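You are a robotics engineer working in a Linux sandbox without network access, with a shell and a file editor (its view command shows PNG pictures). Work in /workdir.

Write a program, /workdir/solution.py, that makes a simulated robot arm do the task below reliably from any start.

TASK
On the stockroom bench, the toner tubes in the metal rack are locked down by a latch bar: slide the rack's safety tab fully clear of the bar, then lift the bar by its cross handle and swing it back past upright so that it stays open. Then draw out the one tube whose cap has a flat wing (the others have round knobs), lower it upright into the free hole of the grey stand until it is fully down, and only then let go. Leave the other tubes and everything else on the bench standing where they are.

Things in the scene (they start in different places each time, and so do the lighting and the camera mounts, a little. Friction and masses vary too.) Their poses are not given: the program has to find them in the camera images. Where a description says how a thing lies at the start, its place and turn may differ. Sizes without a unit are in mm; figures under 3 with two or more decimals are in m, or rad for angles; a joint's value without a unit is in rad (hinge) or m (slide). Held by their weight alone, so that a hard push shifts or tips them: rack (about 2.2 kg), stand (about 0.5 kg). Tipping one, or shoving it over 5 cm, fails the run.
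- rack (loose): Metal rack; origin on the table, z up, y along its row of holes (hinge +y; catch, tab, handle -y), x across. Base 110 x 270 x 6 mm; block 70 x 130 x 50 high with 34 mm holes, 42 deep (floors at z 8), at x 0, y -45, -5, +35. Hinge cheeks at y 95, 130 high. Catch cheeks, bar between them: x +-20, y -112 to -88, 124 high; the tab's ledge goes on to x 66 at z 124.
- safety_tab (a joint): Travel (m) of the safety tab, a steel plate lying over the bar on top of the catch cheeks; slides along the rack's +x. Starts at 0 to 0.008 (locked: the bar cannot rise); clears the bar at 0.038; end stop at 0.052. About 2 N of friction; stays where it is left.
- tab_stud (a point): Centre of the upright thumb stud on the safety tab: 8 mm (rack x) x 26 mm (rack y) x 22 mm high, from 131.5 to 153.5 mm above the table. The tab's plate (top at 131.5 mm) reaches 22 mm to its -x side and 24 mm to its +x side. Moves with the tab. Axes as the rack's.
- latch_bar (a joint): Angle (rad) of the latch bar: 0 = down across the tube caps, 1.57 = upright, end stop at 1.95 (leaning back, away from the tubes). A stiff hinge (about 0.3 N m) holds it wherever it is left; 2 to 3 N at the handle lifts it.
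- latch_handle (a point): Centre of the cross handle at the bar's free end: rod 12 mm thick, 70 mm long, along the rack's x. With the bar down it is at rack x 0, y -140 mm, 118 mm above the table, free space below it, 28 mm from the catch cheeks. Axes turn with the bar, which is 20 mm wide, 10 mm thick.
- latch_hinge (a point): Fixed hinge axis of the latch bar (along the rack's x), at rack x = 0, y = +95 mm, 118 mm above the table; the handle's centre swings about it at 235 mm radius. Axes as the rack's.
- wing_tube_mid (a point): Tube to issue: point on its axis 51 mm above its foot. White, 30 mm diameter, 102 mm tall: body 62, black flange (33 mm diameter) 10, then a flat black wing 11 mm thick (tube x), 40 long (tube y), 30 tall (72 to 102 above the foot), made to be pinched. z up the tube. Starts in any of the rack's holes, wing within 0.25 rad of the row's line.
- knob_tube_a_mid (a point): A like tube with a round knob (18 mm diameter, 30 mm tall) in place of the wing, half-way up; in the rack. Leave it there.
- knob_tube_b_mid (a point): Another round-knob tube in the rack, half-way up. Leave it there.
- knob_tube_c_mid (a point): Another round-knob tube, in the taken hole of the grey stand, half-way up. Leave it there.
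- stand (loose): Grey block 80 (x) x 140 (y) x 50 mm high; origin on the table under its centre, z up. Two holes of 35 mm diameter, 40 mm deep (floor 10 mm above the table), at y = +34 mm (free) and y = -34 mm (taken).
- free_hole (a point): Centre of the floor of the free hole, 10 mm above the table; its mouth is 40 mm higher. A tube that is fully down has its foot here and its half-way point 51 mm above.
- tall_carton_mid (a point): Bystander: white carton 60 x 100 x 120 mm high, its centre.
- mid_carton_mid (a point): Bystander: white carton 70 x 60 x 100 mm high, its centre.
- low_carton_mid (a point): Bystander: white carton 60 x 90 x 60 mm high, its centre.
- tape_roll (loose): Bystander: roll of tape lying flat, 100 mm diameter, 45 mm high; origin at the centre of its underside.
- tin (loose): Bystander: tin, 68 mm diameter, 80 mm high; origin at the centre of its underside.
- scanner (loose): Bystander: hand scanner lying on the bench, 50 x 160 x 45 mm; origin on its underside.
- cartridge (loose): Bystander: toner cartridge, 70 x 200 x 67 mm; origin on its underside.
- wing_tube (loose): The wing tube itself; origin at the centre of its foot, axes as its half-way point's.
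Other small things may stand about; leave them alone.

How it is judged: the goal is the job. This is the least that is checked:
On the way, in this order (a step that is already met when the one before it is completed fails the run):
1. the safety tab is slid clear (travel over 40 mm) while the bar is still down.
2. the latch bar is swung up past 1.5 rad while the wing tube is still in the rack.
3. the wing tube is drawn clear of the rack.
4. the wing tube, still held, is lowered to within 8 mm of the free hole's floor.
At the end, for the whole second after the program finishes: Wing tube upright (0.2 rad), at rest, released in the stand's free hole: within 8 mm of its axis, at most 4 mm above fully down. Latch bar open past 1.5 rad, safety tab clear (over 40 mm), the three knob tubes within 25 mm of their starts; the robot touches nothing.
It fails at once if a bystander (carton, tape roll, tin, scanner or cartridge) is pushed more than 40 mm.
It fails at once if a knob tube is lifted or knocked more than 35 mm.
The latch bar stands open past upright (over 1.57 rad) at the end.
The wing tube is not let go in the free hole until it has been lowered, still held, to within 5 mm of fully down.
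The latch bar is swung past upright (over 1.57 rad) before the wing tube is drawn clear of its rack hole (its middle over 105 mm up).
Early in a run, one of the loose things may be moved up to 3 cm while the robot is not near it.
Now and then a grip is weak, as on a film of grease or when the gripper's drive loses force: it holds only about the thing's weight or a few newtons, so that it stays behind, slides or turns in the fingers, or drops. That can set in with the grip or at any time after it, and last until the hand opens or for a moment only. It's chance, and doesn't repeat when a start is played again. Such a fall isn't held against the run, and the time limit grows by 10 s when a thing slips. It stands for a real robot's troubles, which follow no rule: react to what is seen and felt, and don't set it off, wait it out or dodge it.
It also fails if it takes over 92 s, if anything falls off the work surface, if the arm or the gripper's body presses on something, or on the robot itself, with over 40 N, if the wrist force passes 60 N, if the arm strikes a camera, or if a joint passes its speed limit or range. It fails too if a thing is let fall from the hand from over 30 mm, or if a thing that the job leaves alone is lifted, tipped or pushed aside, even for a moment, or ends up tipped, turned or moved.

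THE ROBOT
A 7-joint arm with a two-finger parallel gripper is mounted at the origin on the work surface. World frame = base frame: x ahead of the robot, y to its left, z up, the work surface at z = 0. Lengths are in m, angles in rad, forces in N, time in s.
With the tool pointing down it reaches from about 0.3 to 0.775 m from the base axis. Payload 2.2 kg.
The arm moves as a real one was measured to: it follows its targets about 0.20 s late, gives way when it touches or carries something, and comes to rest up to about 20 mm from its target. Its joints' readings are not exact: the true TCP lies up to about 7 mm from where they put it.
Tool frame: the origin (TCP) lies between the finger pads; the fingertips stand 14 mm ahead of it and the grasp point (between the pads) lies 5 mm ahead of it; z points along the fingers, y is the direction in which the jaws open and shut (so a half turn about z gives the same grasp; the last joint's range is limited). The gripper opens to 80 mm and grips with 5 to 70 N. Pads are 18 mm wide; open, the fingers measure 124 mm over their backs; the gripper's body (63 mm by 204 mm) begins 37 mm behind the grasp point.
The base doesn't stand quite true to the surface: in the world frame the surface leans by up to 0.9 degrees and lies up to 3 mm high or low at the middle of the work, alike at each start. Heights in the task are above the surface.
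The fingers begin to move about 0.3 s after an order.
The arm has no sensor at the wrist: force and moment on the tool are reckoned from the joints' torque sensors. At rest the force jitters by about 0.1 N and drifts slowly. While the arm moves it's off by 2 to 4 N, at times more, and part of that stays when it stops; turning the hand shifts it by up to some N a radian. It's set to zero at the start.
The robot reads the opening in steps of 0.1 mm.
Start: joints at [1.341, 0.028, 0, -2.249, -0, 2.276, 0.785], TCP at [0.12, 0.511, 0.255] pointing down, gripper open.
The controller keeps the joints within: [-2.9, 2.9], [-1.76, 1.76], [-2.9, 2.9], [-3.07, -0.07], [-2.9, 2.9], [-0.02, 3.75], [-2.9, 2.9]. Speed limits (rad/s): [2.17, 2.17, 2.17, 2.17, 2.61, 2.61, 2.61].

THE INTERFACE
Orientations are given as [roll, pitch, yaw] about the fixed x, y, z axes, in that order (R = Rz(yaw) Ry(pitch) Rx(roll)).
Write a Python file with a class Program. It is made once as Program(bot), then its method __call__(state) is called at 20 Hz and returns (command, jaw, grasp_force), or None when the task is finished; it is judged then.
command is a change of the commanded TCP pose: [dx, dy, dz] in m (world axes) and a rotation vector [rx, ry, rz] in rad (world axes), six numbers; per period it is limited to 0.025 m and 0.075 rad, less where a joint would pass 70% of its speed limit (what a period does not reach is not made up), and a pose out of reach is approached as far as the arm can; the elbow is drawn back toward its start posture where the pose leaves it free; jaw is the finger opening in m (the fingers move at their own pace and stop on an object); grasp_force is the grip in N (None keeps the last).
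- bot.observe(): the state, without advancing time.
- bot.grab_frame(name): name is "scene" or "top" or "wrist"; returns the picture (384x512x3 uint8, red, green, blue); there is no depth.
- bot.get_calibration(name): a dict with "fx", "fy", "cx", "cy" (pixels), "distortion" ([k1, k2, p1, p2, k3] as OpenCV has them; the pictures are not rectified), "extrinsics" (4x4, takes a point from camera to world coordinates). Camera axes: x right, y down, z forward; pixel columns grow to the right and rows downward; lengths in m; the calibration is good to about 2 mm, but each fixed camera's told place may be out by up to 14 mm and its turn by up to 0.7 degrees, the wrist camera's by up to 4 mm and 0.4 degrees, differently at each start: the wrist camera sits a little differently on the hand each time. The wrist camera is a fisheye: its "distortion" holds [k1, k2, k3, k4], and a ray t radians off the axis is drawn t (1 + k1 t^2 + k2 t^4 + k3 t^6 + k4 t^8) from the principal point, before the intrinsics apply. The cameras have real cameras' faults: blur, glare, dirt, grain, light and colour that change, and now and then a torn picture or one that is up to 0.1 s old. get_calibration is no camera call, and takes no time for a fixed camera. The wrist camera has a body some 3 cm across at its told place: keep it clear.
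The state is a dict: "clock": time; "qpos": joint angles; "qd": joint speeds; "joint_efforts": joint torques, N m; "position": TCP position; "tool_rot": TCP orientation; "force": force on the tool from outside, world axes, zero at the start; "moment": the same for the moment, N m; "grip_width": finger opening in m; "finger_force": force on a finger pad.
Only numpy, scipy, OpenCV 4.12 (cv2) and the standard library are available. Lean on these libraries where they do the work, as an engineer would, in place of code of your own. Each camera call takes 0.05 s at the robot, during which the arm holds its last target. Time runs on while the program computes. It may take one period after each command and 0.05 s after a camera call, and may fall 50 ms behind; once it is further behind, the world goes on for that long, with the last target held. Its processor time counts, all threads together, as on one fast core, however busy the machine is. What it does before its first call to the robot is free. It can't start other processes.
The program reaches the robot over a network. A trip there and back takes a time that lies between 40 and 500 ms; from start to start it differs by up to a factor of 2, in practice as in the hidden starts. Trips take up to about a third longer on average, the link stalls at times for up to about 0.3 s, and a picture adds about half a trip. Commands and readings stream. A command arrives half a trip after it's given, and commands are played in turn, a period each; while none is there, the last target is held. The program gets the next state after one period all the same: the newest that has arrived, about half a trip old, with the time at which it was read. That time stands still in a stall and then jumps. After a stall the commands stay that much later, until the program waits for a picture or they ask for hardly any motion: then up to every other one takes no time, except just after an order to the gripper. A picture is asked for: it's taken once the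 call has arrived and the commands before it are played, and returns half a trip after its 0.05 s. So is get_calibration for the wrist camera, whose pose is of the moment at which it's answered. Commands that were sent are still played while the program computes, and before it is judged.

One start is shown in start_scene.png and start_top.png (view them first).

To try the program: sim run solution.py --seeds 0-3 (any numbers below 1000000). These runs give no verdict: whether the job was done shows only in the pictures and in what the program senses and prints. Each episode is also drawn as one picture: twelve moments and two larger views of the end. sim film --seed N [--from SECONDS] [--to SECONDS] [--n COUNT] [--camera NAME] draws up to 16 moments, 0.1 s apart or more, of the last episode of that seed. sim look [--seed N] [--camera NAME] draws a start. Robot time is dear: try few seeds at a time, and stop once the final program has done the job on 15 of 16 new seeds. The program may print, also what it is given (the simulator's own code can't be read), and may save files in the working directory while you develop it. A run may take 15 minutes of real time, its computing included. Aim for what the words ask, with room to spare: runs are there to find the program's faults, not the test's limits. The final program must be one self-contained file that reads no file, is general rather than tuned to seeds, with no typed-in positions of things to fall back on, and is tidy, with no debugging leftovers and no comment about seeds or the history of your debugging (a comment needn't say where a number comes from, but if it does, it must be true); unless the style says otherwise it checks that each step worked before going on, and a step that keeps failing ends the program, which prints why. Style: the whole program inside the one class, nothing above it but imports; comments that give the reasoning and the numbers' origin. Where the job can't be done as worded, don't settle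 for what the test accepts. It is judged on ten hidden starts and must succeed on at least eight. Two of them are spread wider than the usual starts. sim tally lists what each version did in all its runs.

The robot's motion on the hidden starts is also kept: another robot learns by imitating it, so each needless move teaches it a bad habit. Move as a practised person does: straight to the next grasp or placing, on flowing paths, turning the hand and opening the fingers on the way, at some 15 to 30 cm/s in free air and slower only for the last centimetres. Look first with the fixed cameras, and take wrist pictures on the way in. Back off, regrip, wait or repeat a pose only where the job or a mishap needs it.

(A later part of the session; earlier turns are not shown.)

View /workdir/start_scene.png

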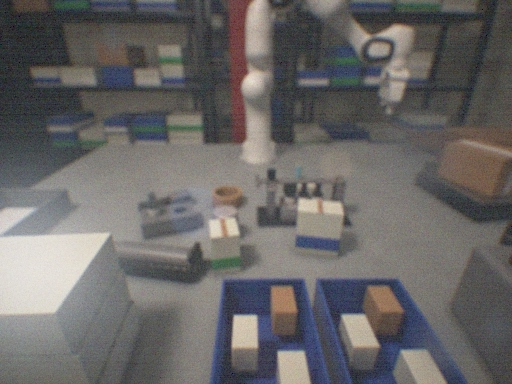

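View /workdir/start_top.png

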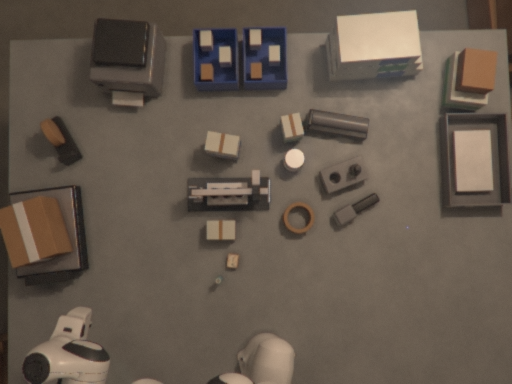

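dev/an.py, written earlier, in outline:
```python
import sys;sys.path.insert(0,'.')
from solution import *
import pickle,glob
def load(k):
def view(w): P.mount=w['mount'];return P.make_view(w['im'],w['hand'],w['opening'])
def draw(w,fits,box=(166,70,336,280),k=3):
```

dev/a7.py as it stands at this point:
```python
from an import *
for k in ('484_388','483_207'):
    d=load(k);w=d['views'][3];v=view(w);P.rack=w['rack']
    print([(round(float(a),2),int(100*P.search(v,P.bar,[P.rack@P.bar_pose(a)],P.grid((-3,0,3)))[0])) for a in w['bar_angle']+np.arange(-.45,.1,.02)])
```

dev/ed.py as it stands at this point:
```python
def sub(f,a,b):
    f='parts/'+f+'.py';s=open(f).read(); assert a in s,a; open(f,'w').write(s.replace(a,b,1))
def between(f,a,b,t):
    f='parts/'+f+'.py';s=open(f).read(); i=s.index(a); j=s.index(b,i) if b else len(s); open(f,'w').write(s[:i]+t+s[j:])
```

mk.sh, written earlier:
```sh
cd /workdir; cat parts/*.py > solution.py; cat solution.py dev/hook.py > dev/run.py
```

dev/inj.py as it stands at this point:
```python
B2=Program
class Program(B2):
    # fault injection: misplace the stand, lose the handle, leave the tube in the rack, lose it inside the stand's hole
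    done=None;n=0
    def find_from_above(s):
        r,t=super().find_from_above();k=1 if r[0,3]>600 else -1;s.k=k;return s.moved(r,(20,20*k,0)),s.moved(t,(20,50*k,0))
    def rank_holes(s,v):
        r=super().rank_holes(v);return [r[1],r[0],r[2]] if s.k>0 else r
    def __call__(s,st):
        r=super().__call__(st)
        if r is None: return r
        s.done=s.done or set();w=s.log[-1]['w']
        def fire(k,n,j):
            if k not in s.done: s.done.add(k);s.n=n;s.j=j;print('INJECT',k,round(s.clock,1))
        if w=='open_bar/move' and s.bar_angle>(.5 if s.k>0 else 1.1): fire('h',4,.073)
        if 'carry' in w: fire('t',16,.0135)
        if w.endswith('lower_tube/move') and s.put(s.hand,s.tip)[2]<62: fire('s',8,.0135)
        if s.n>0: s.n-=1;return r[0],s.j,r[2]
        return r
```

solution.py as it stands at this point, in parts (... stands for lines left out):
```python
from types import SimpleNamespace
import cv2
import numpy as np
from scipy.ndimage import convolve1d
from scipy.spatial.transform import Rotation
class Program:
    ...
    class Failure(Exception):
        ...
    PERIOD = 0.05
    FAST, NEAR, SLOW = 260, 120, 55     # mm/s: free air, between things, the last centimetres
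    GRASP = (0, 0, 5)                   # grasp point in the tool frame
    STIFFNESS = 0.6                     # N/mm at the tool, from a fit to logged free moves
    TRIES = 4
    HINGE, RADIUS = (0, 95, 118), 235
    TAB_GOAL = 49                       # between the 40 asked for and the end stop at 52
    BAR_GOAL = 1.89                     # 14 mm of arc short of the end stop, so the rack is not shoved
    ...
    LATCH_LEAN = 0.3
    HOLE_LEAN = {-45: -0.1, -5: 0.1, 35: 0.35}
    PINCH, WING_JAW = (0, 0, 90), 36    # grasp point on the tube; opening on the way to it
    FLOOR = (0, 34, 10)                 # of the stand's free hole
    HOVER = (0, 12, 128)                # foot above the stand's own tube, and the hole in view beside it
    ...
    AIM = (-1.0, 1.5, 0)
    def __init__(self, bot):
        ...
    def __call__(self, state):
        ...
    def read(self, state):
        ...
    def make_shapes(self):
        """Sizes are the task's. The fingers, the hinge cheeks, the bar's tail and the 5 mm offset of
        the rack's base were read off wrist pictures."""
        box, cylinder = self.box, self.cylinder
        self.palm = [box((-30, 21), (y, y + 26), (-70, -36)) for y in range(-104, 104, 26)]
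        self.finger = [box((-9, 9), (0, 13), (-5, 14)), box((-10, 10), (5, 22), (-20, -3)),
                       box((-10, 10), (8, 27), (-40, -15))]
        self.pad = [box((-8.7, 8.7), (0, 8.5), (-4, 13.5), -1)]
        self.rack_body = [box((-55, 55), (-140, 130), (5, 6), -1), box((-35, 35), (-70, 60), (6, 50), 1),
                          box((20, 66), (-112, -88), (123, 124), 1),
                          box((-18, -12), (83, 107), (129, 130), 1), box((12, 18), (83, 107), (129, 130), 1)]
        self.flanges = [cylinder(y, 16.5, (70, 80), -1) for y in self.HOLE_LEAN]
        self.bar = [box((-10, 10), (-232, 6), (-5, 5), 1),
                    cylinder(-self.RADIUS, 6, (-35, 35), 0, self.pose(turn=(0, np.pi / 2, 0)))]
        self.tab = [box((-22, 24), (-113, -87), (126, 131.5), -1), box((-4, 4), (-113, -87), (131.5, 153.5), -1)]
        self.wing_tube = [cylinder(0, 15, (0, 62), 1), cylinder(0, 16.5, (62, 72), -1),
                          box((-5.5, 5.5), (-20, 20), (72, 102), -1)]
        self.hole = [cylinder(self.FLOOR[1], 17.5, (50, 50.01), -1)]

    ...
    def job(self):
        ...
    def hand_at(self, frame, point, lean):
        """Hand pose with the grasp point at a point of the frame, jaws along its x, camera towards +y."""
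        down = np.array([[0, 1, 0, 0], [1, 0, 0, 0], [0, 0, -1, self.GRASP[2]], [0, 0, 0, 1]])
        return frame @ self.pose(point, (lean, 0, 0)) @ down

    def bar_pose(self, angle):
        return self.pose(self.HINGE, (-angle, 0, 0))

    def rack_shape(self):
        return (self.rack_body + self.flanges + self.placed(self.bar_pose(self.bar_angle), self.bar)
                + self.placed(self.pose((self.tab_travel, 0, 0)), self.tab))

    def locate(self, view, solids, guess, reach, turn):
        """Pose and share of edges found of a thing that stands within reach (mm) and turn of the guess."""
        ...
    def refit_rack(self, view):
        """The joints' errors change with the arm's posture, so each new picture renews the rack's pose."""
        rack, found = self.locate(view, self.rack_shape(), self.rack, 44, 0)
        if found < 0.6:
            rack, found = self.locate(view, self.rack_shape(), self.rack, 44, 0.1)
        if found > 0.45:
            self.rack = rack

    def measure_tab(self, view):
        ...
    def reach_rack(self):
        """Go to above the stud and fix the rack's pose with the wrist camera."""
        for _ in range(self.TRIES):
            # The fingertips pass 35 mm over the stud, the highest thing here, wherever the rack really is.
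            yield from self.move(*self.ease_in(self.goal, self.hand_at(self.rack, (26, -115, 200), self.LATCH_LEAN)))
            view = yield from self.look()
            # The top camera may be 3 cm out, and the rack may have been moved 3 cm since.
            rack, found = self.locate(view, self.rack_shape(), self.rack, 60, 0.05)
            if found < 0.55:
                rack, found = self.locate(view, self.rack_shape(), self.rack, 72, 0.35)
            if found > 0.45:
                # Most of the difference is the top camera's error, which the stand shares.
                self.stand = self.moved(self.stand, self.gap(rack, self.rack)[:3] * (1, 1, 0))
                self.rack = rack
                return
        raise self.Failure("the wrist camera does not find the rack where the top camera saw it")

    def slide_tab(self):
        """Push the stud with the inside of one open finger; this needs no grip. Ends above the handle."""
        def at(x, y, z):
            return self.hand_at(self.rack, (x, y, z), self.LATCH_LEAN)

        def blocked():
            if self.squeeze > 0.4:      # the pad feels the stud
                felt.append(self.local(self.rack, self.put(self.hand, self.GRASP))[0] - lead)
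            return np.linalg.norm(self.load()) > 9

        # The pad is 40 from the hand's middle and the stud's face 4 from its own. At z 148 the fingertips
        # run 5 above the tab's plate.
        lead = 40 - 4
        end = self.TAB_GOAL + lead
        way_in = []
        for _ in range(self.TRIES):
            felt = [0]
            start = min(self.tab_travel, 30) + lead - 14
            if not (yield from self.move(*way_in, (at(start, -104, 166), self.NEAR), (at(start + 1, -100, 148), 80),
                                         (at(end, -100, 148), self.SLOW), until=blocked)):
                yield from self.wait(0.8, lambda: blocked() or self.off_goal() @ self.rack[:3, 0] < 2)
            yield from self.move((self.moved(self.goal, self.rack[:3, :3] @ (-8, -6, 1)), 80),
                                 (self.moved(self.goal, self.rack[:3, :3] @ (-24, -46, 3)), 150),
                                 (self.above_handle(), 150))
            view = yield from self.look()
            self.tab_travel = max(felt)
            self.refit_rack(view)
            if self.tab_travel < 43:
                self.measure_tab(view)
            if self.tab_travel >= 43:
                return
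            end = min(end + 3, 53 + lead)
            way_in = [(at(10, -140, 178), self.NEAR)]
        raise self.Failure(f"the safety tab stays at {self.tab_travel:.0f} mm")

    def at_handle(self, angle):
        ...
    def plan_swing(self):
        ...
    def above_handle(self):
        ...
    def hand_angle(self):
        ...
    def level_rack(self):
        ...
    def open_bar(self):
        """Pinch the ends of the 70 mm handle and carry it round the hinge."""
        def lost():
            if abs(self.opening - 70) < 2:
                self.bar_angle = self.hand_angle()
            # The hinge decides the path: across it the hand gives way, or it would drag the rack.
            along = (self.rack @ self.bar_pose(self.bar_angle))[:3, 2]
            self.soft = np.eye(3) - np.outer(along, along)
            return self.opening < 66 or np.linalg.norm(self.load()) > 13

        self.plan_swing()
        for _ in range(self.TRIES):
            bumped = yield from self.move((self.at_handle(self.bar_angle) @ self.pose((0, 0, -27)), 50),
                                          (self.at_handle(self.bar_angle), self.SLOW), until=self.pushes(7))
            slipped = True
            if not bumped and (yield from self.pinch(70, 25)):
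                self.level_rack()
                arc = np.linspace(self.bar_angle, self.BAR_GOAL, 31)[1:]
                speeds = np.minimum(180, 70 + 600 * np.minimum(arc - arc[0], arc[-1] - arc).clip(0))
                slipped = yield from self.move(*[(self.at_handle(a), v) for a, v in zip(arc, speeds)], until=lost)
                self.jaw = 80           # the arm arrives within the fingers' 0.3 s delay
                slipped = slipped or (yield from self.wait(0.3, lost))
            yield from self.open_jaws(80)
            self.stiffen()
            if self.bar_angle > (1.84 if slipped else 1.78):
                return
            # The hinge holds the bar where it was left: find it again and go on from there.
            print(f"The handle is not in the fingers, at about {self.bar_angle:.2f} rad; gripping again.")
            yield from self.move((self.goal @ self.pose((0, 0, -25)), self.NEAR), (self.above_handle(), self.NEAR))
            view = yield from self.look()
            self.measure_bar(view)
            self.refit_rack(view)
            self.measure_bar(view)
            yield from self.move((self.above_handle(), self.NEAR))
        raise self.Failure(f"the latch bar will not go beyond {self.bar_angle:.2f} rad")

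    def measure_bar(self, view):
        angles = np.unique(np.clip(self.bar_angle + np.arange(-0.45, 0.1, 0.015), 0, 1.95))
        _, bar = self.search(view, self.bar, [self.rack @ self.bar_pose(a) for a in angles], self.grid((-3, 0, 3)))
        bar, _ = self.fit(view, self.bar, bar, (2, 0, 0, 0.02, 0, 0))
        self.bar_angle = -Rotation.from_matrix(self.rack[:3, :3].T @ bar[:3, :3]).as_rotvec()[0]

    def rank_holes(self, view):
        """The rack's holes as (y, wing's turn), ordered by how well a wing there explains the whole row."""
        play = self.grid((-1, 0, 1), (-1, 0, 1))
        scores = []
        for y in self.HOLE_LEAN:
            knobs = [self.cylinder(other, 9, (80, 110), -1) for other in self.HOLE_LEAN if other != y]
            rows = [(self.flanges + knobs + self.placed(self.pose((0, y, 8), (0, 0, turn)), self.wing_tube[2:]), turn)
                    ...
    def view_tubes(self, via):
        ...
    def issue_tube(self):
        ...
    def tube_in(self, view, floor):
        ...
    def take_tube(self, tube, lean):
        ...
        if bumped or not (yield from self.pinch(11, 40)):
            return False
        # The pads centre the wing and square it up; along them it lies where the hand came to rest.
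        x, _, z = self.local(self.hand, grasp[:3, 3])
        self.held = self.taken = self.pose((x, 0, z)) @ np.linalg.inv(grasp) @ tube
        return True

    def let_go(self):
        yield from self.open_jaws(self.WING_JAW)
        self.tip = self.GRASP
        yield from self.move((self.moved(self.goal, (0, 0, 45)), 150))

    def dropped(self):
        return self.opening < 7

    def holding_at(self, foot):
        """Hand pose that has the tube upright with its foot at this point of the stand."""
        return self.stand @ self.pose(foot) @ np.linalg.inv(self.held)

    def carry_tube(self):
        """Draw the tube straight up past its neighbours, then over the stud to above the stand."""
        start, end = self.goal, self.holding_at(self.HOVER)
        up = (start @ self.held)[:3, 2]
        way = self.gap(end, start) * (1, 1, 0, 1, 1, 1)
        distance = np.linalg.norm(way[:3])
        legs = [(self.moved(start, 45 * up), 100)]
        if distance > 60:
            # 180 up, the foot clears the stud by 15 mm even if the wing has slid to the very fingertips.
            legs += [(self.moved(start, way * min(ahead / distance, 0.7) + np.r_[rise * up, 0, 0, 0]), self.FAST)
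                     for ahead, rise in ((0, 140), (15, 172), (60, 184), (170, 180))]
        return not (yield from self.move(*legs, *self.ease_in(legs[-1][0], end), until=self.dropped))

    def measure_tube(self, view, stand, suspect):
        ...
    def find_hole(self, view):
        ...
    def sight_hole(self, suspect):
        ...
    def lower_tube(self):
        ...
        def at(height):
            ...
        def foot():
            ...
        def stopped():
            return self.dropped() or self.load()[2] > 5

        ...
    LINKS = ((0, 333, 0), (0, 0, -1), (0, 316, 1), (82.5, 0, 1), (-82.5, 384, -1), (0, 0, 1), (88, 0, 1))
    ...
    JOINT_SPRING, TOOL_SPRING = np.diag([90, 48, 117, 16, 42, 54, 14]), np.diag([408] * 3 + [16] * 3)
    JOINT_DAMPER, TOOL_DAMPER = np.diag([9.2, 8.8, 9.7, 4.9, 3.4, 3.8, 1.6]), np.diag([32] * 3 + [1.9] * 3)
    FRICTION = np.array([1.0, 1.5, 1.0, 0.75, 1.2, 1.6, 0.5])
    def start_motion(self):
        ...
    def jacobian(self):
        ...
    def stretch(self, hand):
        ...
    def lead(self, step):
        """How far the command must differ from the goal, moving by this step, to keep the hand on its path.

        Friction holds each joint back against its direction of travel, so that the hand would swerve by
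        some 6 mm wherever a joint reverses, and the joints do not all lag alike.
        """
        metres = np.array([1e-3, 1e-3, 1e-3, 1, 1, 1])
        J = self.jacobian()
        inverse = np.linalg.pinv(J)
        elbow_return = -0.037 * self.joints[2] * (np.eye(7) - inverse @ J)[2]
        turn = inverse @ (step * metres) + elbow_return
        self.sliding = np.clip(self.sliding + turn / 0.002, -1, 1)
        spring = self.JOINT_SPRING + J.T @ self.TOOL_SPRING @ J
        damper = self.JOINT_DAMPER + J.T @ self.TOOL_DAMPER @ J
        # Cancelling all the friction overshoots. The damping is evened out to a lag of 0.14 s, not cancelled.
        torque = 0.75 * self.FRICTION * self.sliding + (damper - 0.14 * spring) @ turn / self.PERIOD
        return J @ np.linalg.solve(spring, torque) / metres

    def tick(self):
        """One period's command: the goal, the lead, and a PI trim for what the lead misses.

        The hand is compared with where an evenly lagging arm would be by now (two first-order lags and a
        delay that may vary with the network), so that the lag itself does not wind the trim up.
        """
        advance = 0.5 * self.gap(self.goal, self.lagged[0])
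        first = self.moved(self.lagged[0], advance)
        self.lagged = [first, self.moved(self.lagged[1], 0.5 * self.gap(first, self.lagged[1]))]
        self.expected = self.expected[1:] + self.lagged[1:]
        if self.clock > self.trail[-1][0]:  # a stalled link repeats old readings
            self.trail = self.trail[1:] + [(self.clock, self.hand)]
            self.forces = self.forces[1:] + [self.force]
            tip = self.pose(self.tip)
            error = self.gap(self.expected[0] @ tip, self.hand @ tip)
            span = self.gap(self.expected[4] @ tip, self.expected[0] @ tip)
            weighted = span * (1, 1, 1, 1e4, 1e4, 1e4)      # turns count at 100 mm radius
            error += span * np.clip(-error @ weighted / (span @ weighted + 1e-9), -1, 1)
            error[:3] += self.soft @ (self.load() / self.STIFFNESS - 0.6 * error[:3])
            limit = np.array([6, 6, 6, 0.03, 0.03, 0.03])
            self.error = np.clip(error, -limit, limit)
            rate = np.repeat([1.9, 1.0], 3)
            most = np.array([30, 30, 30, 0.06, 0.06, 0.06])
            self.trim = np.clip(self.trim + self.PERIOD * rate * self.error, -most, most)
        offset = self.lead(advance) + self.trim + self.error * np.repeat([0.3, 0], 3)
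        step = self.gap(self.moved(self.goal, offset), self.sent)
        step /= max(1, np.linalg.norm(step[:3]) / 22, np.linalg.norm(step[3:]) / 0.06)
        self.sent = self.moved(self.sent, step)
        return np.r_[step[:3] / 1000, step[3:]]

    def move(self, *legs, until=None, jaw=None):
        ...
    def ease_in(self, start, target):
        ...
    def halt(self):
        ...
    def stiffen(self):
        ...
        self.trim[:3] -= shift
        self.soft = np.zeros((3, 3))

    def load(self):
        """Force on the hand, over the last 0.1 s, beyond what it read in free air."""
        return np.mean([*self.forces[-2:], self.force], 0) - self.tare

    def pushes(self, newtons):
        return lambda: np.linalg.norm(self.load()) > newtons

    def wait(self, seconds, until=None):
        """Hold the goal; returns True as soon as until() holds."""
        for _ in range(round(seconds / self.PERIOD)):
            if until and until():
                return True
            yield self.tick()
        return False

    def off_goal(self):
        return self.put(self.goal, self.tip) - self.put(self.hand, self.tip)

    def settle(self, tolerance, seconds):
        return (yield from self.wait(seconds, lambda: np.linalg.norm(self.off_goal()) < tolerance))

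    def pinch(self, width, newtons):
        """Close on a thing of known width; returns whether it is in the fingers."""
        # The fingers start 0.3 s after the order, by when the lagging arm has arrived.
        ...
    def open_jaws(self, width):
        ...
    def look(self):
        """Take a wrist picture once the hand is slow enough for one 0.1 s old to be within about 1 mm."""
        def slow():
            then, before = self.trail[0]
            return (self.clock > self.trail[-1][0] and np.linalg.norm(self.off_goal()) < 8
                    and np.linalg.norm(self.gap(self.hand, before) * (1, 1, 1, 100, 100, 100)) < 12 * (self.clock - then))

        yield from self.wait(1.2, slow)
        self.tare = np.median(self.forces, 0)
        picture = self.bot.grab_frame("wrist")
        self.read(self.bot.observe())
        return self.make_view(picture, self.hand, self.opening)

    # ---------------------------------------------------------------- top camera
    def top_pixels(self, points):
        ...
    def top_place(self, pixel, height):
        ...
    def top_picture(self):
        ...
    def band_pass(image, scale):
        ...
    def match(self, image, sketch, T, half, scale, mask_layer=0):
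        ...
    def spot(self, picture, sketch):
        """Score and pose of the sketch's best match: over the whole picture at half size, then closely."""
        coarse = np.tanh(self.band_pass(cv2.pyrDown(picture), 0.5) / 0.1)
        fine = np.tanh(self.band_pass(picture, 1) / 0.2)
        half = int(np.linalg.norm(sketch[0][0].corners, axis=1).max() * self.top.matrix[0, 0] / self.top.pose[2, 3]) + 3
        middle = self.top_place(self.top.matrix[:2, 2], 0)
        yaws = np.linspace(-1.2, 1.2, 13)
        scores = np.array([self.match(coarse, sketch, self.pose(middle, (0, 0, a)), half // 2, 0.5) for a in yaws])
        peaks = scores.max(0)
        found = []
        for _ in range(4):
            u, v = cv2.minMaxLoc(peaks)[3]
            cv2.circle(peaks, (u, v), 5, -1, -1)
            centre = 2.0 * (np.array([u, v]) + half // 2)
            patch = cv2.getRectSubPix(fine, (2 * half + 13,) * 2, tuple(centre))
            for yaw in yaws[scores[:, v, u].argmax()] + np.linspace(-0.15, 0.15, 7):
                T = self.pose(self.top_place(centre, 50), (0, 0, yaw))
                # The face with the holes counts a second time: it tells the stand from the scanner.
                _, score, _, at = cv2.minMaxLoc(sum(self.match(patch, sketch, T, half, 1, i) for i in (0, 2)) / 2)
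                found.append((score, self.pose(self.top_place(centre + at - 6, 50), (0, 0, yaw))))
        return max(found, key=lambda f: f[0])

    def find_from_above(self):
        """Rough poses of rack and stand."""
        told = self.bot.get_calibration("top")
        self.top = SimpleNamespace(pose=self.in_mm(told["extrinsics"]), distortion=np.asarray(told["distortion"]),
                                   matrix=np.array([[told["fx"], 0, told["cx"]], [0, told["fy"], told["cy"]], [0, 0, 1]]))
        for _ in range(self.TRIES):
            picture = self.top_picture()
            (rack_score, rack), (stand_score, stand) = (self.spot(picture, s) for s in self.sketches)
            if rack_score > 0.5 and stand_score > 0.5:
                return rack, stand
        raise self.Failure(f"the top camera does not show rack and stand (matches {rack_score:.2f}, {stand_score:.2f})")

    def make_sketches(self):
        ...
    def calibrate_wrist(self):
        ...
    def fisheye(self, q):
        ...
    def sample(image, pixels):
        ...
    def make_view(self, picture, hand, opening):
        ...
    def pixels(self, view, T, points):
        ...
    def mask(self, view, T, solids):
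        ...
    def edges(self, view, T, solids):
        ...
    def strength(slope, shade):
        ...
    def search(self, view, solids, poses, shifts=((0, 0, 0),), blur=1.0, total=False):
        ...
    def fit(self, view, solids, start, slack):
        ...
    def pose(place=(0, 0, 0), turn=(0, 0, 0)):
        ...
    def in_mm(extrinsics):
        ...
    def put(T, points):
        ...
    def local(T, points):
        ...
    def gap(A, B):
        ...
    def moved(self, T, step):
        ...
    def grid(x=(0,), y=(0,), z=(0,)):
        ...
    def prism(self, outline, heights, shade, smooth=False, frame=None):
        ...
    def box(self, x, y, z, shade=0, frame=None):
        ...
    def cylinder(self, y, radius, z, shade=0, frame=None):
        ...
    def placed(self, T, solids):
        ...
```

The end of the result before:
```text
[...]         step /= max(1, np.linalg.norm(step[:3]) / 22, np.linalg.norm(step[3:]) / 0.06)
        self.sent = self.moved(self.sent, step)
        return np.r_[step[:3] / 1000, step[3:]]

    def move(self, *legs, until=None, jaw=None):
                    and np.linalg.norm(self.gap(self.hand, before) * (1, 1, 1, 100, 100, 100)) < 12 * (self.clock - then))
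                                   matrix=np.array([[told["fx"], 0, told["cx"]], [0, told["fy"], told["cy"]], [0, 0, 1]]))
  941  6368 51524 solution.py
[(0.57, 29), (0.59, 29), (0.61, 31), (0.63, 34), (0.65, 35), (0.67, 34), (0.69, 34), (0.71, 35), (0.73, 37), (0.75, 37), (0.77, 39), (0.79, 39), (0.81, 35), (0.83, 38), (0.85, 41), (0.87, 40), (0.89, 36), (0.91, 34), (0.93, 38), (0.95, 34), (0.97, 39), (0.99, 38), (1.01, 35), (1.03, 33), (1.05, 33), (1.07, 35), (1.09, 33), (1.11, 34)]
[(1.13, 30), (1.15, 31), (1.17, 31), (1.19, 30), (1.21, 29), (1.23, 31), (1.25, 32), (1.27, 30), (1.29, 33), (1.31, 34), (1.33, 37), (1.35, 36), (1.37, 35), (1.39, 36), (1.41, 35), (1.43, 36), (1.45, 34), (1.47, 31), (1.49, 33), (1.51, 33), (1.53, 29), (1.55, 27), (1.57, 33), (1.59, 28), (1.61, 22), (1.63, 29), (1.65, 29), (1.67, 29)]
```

```bash
cd /workdir; cat > dev/a7.py <<'E'
from an import *
import time
I=[]
for k in ('484_388','483_207'):
    d=load(k);w=d['views'][3];v=view(w);I+=[draw(w,[],(186,130,326,280),4),draw(w,w['fits'][-2:],(186,130,326,280),4)];print([(f[3][-12:],round(f[2],2)) for f in w['fits']])
    for R in (w['rack'],w['fits'][-2][1]):
      for name,sol in (('T',[P.box((-10,10),(-232,-160),(4,5),0),P.bar[1]]),('rod',P.bar[1:])):
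        A=w['bar_angle']+np.arange(-.45,.1,.008);t=time.process_time();S=np.array([P.search(v,sol,[R@P.bar_pose(a)],P.grid(np.arange(-6,6.1,1.5),(-4,0,4)),.6)[0] for a in A]);i=S.argmax()
        print(name,round(A[i],3),round(S[i],2),round(S[abs(A-A[i])>.03].max(),2),round(time.process_time()-t,2))
tile(I,4)
E
python3 dev/a7.py
```

View /workdir/m.png

```text
[('/measure_bar', np.float64(0.52)), ('_rack/locate', np.float64(0.8)), ('/measure_bar', np.float64(0.61))]
T 0.829 0.57 0.51 0.15
rod 0.901 0.67 0.66 0.12
T 0.837 0.56 0.54 0.12
rod 0.909 0.68 0.65 0.11
[('/measure_bar', np.float64(0.52)), ('_rack/locate', np.float64(0.75)), ('/measure_bar', np.float64(0.62))]
T 1.429 0.43 0.42 0.13
rod 1.341 0.57 0.54 0.17
T 1.429 0.46 0.46 0.1
rod 1.341 0.56 0.54 0.12
```

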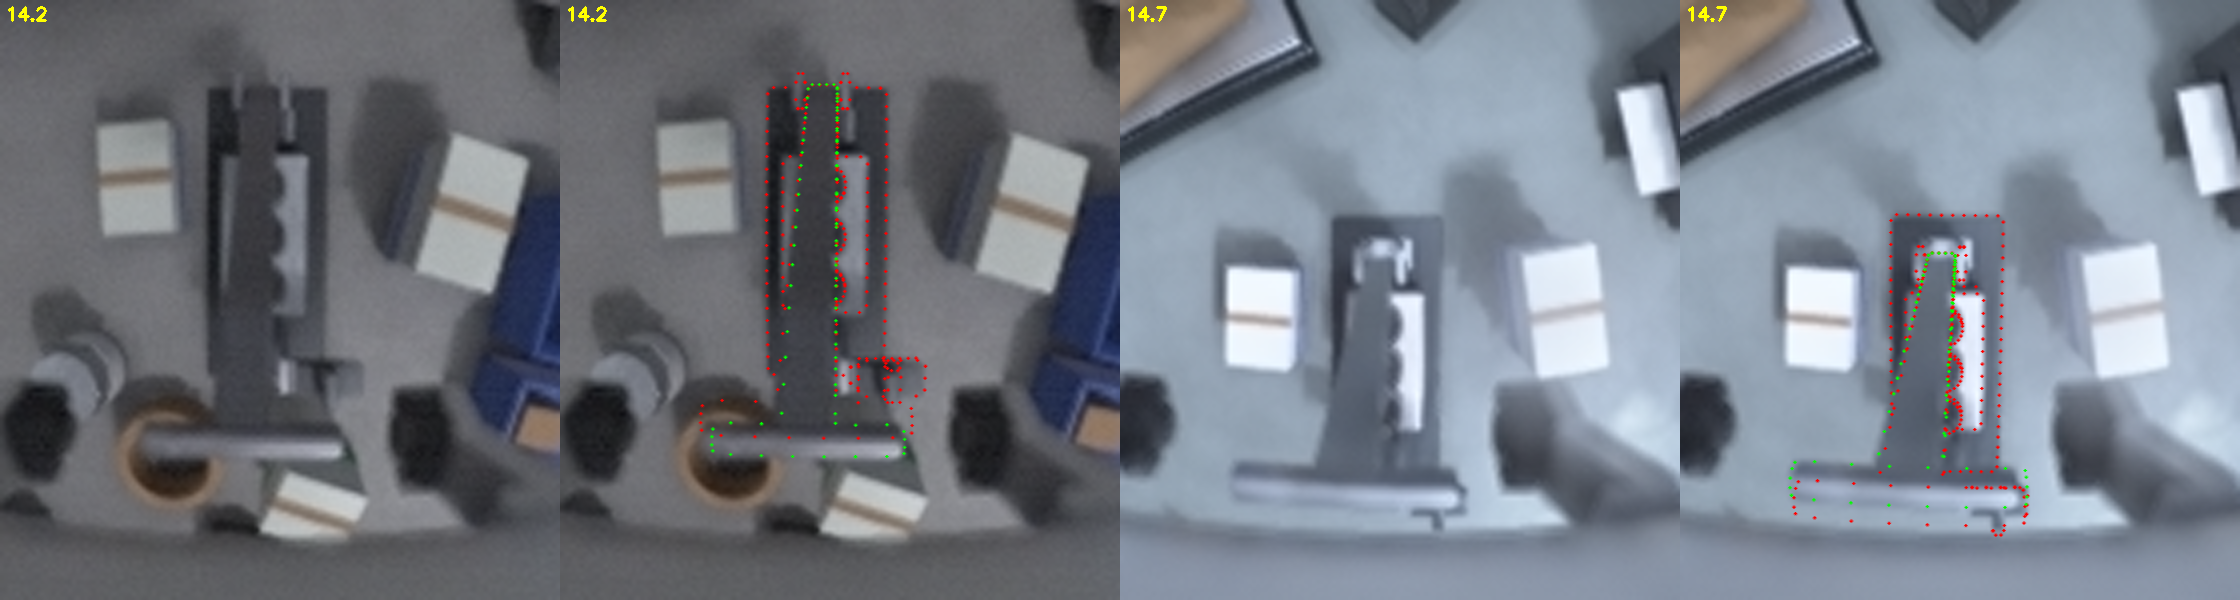

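```bash
cd /workdir; cat > dev/a7.py <<'E'
from an import *
for k in ('484_388','483_207'):
    d=load(k);w=d['views'][3];v=view(w)
    for R in (w['rack'],w['fits'][-2][1]):
      for name,sol in (('full',[P.box((-10,10),(-232,6),(-5,5),0),P.bar[1]]),('top',[P.box((-10,10),(-232,6),(4,5),0),P.bar[1]])):
        A=w['bar_angle']+np.arange(-.45,.1,.008);S=np.array([P.search(v,sol,[R@P.bar_pose(a)],P.grid(np.arange(-5,5.1,1)),.5)[0] for a in A]);i=S.argmax()
        print(name,round(A[i],3),round(S[i],2),round(S[abs(A-A[i])>.03].max(),2),end='  multi: ')
        F=[P.fit(v,sol,R@P.bar_pose(a),(2,2,0,.05,0,.015)) for a in A[::5]];F=sorted([(round(P.search(v,sol,[T],blur=.5)[0],2),round(q,2),round(-Rotation.from_matrix(R[:3,:3].T@T[:3,:3]).as_rotvec()[0],2)) for T,q in F])[::-1];print(np.array(F[:5]).tolist())
E
python3 dev/a7.py
```

```text
full 0.981 0.53 0.53  multi: [[0.53, 0.6, 0.83], [0.53, 0.56, 0.84], [0.53, 0.55, 0.81], [0.53, 0.53, 0.8], [0.53, 0.52, 0.79]]
top 0.789 0.55 0.54  multi: [[0.56, 0.54, 0.8], [0.56, 0.53, 0.8], [0.55, 0.55, 0.81], [0.55, 0.52, 0.79], [0.55, 0.51, 0.86]]
full 0.981 0.55 0.55  multi: [[0.56, 0.56, 0.8], [0.56, 0.55, 0.89], [0.55, 0.6, 0.79], [0.55, 0.54, 0.8], [0.55, 0.54, 0.79]]
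top 0.789 0.58 0.56  multi: [[0.58, 0.56, 0.81], [0.57, 0.55, 0.89], [0.57, 0.51, 0.8], [0.56, 0.55, 0.88], [0.56, 0.51, 0.87]]
full 1.341 0.5 0.48  multi: [[0.46, 0.47, 1.42], [0.45, 0.67, 1.38], [0.45, 0.52, 1.58], [0.44, 0.65, 1.35], [0.44, 0.55, 1.44]]
top 1.341 0.5 0.48  multi: [[0.45, 0.65, 1.38], [0.44, 0.55, 1.44], [0.43, 0.68, 1.35], [0.43, 0.48, 1.42], [0.42, 0.48, 1.4]]
full 1.381 0.48 0.47  multi: [[0.48, 0.54, 1.42], [0.46, 0.68, 1.37], [0.46, 0.67, 1.35], [0.45, 0.56, 1.44], [0.45, 0.45, 1.57]]
top 1.381 0.47 0.47  multi: [[0.48, 0.56, 1.42], [0.46, 0.71, 1.35], [0.45, 0.67, 1.37], [0.45, 0.56, 1.44], [0.41, 0.53, 1.34]]
```

```bash
cd /workdir; PYTHONPATH=dev python3 - <<'E'
from ed import *
j='1_job';m='2_motion';t='3_top';h='0_head';w='4_wrist'
between(j,"            view = yield from self.look()\n            self.measure_bar","        raise self.Failure(f\"the latch bar will",'''            # The camera looks along the arc, so a large correction is checked from the nearer place.
            for _ in range(2):
                assumed = self.bar_angle
                view = yield from self.look()
                self.measure_bar(view)
                self.refit_rack(view)
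                self.measure_bar(view)
                yield from self.move((self.above_handle(), self.NEAR), until=self.pushes(7))
                if abs(self.bar_angle - assumed) < 0.1:
                    break
''')
between(j,"    def measure_bar","        self.bar_angle = -Rot",'''    def measure_bar(self, view):
        """The bar's angle after a slip: it has stayed somewhat behind the hand."""
        shape = self.bar_shape()
        angles = np.unique(np.clip(self.bar_angle + np.arange(-0.35, 0.12, 0.01), 0, 1.95))
        poses = [self.rack @ self.bar_pose(a) for a in angles]
        _, bar = self.search(view, shape, poses, self.grid(range(-4, 5)), 0.5)
        bar, _ = self.fit(view, shape, bar, (2, 0, 0, 0.02, 0, 0))
''')
sub(j,"    def rack_shape(self):",'''    def bar_shape(self):
        return self.bar if self.bar_angle < 0.3 else self.raised_bar

    def rack_shape(self):''')
sub(j,"self.bar_pose(self.bar_angle), self.bar)","self.bar_pose(self.bar_angle), self.bar_shape())")
sub(h,"        self.tab = [","        self.raised_bar = [box((-10, 10), (-232, 6), (-5, 5)), self.bar[1]]     # may look light or dark\n        self.tab = [")
sub(j,"            return self.dropped() or self.load()[2] > 5\n",'''            # A glancing touch does not count: the hand has to stand still under the load.
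            still = self.trail[1][1][2, 3] - self.hand[2, 3] < 0.7
            return self.dropped() or self.load()[2] > (4.5 if still else 12)
''')
sub(j,"    def carry_tube(self):\n        \"\"\"Draw the tube straight up past its neighbours, then over the stud to above the stand.","    def carry_tube(self):\n        \"\"\"Draw the tube up past its neighbours, then over the stud to above the stand; False if it is lost.")
sub(j,"        if found < 0.6:\n","        if found < 0.6:                 # right fits find about 0.6 to 0.8 of the edges\n")
sub(j,"                speeds = np.minimum(180, 70 + 600 * np.minimum(arc - arc[0], arc[-1] - arc).clip(0))\n","                from_ends = np.minimum(arc - arc[0], arc[-1] - arc).clip(0)\n                speeds = np.minimum(180, 70 + 600 * from_ends)\n")
sub(j,"            if self.bar_angle > (1.84 if slipped else 1.78):\n","            # Well past upright, or the wrist camera would have no room at the last hole. A handle that has\n            # slipped off the pads is some 0.06 rad behind them.\n            if self.bar_angle > (1.84 if slipped else 1.78):\n")
sub(j,"    def let_go(self):\n","    def let_go(self):\n        \"\"\"Open, and rise until the fingertips are clear above the caps.\"\"\"\n")
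sub(m,"        elbow_return =","        # The controller swings the elbow back by a share each period (fitted), which keeps joints sliding.\n        elbow_return =")
sub(m,"turn / 0.002, -1, 1)","turn / 0.002, -1, 1)      # direction, with hysteresis")
sub(m,"            error[:3] += self.soft","            # Where the hand gives way, the trim works off the force and heeds only 0.4 of the position error.\n            error[:3] += self.soft")
sub(m,"            limit = np.array([6","            # The gains are low because stronger ones feed the arm's sway about its base.\n            limit = np.array([6")
sub(m,"    def pushes(self, newtons):\n","    def pushes(self, newtons):\n        \"\"\"A test for contact; the reading is off by up to 4 N in motion, so ask for more than that.\"\"\"\n")
between(m,"    def settle","    def pinch","")
between(m,"            return (self.clock > self.trail[-1][0] and","\n        yield from self.wait(1.2",'''            travel = np.linalg.norm(self.gap(self.hand, before) * (1, 1, 1, 100, 100, 100))
            fresh = self.clock > self.trail[-1][0]
            return fresh and np.linalg.norm(self.off_goal()) < 8 and travel < 12 * (self.clock - then)
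''')
between(t,"        self.top = Simple","        for _ in range(self.TRIES)",'''        matrix = np.array([[told["fx"], 0, told["cx"]], [0, told["fy"], told["cy"]], [0, 0, 1]])
        self.top = SimpleNamespace(pose=self.in_mm(told["extrinsics"]), matrix=matrix,
                                   distortion=np.asarray(told["distortion"]))
''')
sub(t,"np.linspace(-1.2, 1.2, 13)","np.linspace(-1.2, 1.2, 13)       # both things lie with their +y towards the robot's left")
E
sh mk.sh; awk 'length>120' solution.py; sed -i 's/(.5 if s.k>0 else 1.1)/(.02 if s.k>0 else .6)/; s/k=1 if r\[0,3\]>600/k=1 if r[0,3]>550/' dev/inj.py; cat dev/run.py dev/inj.py > dev/exp.py; cat >> dev/exp.py <<'E'
    def plan_swing(s):
        super().plan_swing()
        if s.k<0: s.extra_lean=.55
E
sim run dev/exp.py --seeds 16-17 | grep -v -e printed | sed 's/(forces smoothed.*limit)//'
```

```text
seed 16: ran (42.62 s, 0.66 s of it while the program computed)
  peaks : {'wrist_N': 10.42, 'joint_speed': 0.37}
    data/r_2208575_139.pkl
    rack [515.6 222.1] extra 0.0
    tab 45.7 grasp off [-0.5  1.5  0.5] [-0.4 -0.5 -0.7]
    INJECT h 11.9
    HALT 12.6 open_bar/move [-1.2  0.5 -1.2] 61.336 0.0
    bar 1.09 [-6.6 -0.3  7.3]
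    The handle is not in the fingers, at about 1.09 rad; gripping again.
    bar 1.09 -> 0.87
    bar 0.87 -> 0.87
    bar 0.87 -> 0.88
    bar 0.88 -> 0.88
    tab 45.7 grasp off [-1.2 -0.5  2.3] [-2.5  0.6 -0.3]
    bar 1.87 [ 3.9  1.2 -3.3]
    INJECT t 25.4
    HALT 26.6 issue_tube/carry_tube/move [1.2 0.  1.9] 6.528 0.0
    letgo [-59.3 555.6 226.6] [1.2 0.  1.9] held [ 9.4  0.  94.4]
    The wing was not held; taking the tube up again.
    hole 0.89 1.0 hole 0.89 1.0 INJECT s 37.9
    entry peak [ 0.1 -0.1 36.2  1.4 -0.8  3.2] end [ 1.9 -0.9 19.5 -0.4  0.5  6.9]
    letgo [ 2.  33.1 29.5] [0.3 0.3 6.3] held [ 9.9 -0.6 96.2]
    Stopped: the wing tube has left the fingers and stands in neither hole
seed 17: ran (66.13 s, 0.78 s of it while the program computed)
  peaks : {'wrist_N': 10.28, 'joint_speed': 0.37}
    data/r_2208574_422.pkl
    rack [583.6  40.8] extra 0.0
    tab 45.9 grasp off [ 0.6 -0.2  1. ] [-0.8 -0.  -0.4]
    INJECT h 11.3
    HALT 12.0 open_bar/move [-0.1 -0.1  0.2] 61.336 0.0
    bar 0.4 [ 3.1  5.6 -1.4]
    The handle is not in the fingers, at about 0.40 rad; gripping again.
    13.8 open_bar/measure_bar/measure_bar [595.1 139.  118.5] [-283.7   -1.3 -116.8] 0.45
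    bar 0.4 -> 0.27
    bar 0.27 -> 0.09
    bar 0.09 -> 0.07
    bar 0.07 -> 0.09
    bar 0.09 [-0.1 -0.4 -0.7]
    The handle is not in the fingers, at about 0.09 rad; gripping again.
    bar 0.09 -> 0.1
    bar 0.1 -> 0.15
    tab 45.9 grasp off [-0.1  0.3  1.5] [ 0.9 -2.3 -0.9]
    bar 1.88 [1.1 2.7 6.5]
    That is an 18 mm knob, not the wing; trying the next tube.
    letgo [ 88.5 373.4 102.3] [ 0.3 -1.5  2.5] held [0. 0. 0.]
    INJECT t 34.4
    HALT 35.7 issue_tube/carry_tube/move [ 0.1  1.3 -0.8] 6.528 0.0
    letgo [ 63.1 450.6 231.2] [ 0.1  1.3 -0.8] held [-30.3   0.   88.2]
    The wing was not held; taking the tube up again.
    hole 0.74 0.35 hole 0.74 0.39 hole 0.97 0.98 45.9 issue_tube/lower_tube/sight_hole/measure_tube [ 362.1 -341.1  206.2] [  39.2    1.7 -346.1] 0.45
    hole 0.97 0.98 INJECT s 47.5
    entry peak [ 0.9 -0.4 47.4  0.  -0.9  2.1] end [ 0.5 -0.2 43.8 -1.7 -0.5  1. ]
    letgo [ 0.3 33.9 51.7] [-1.   0.4  1.5] held [-30.2  -0.9  90.9]
    The wing was not held; taking the tube up again.
    letgo [ 1.5 31.6 97.6] [-0.1 -1.3  0.1] held [-30.2  -0.9  90.9]
    The wing was not held; taking the tube up again.
    hole 0.96 1.0 hole 0.96 1.0 entry peak [ 0.  -0.8 42.3  0.8  0.2  2.2] end [ 0.6 -0.1 -0.6  0.  -0.   6.5]
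    letgo [ 0.6 34.   9.4] [ 0.3 -0.1  5.3] held [-5.5 -1.4 95.4]
    Done: latch open, wing tube down in the stand.
seed 16 drawn, picture: /workdir/pics/film_24_16.png
seed 17 drawn, picture: /workdir/pics/film_24_17.png
2 run
```

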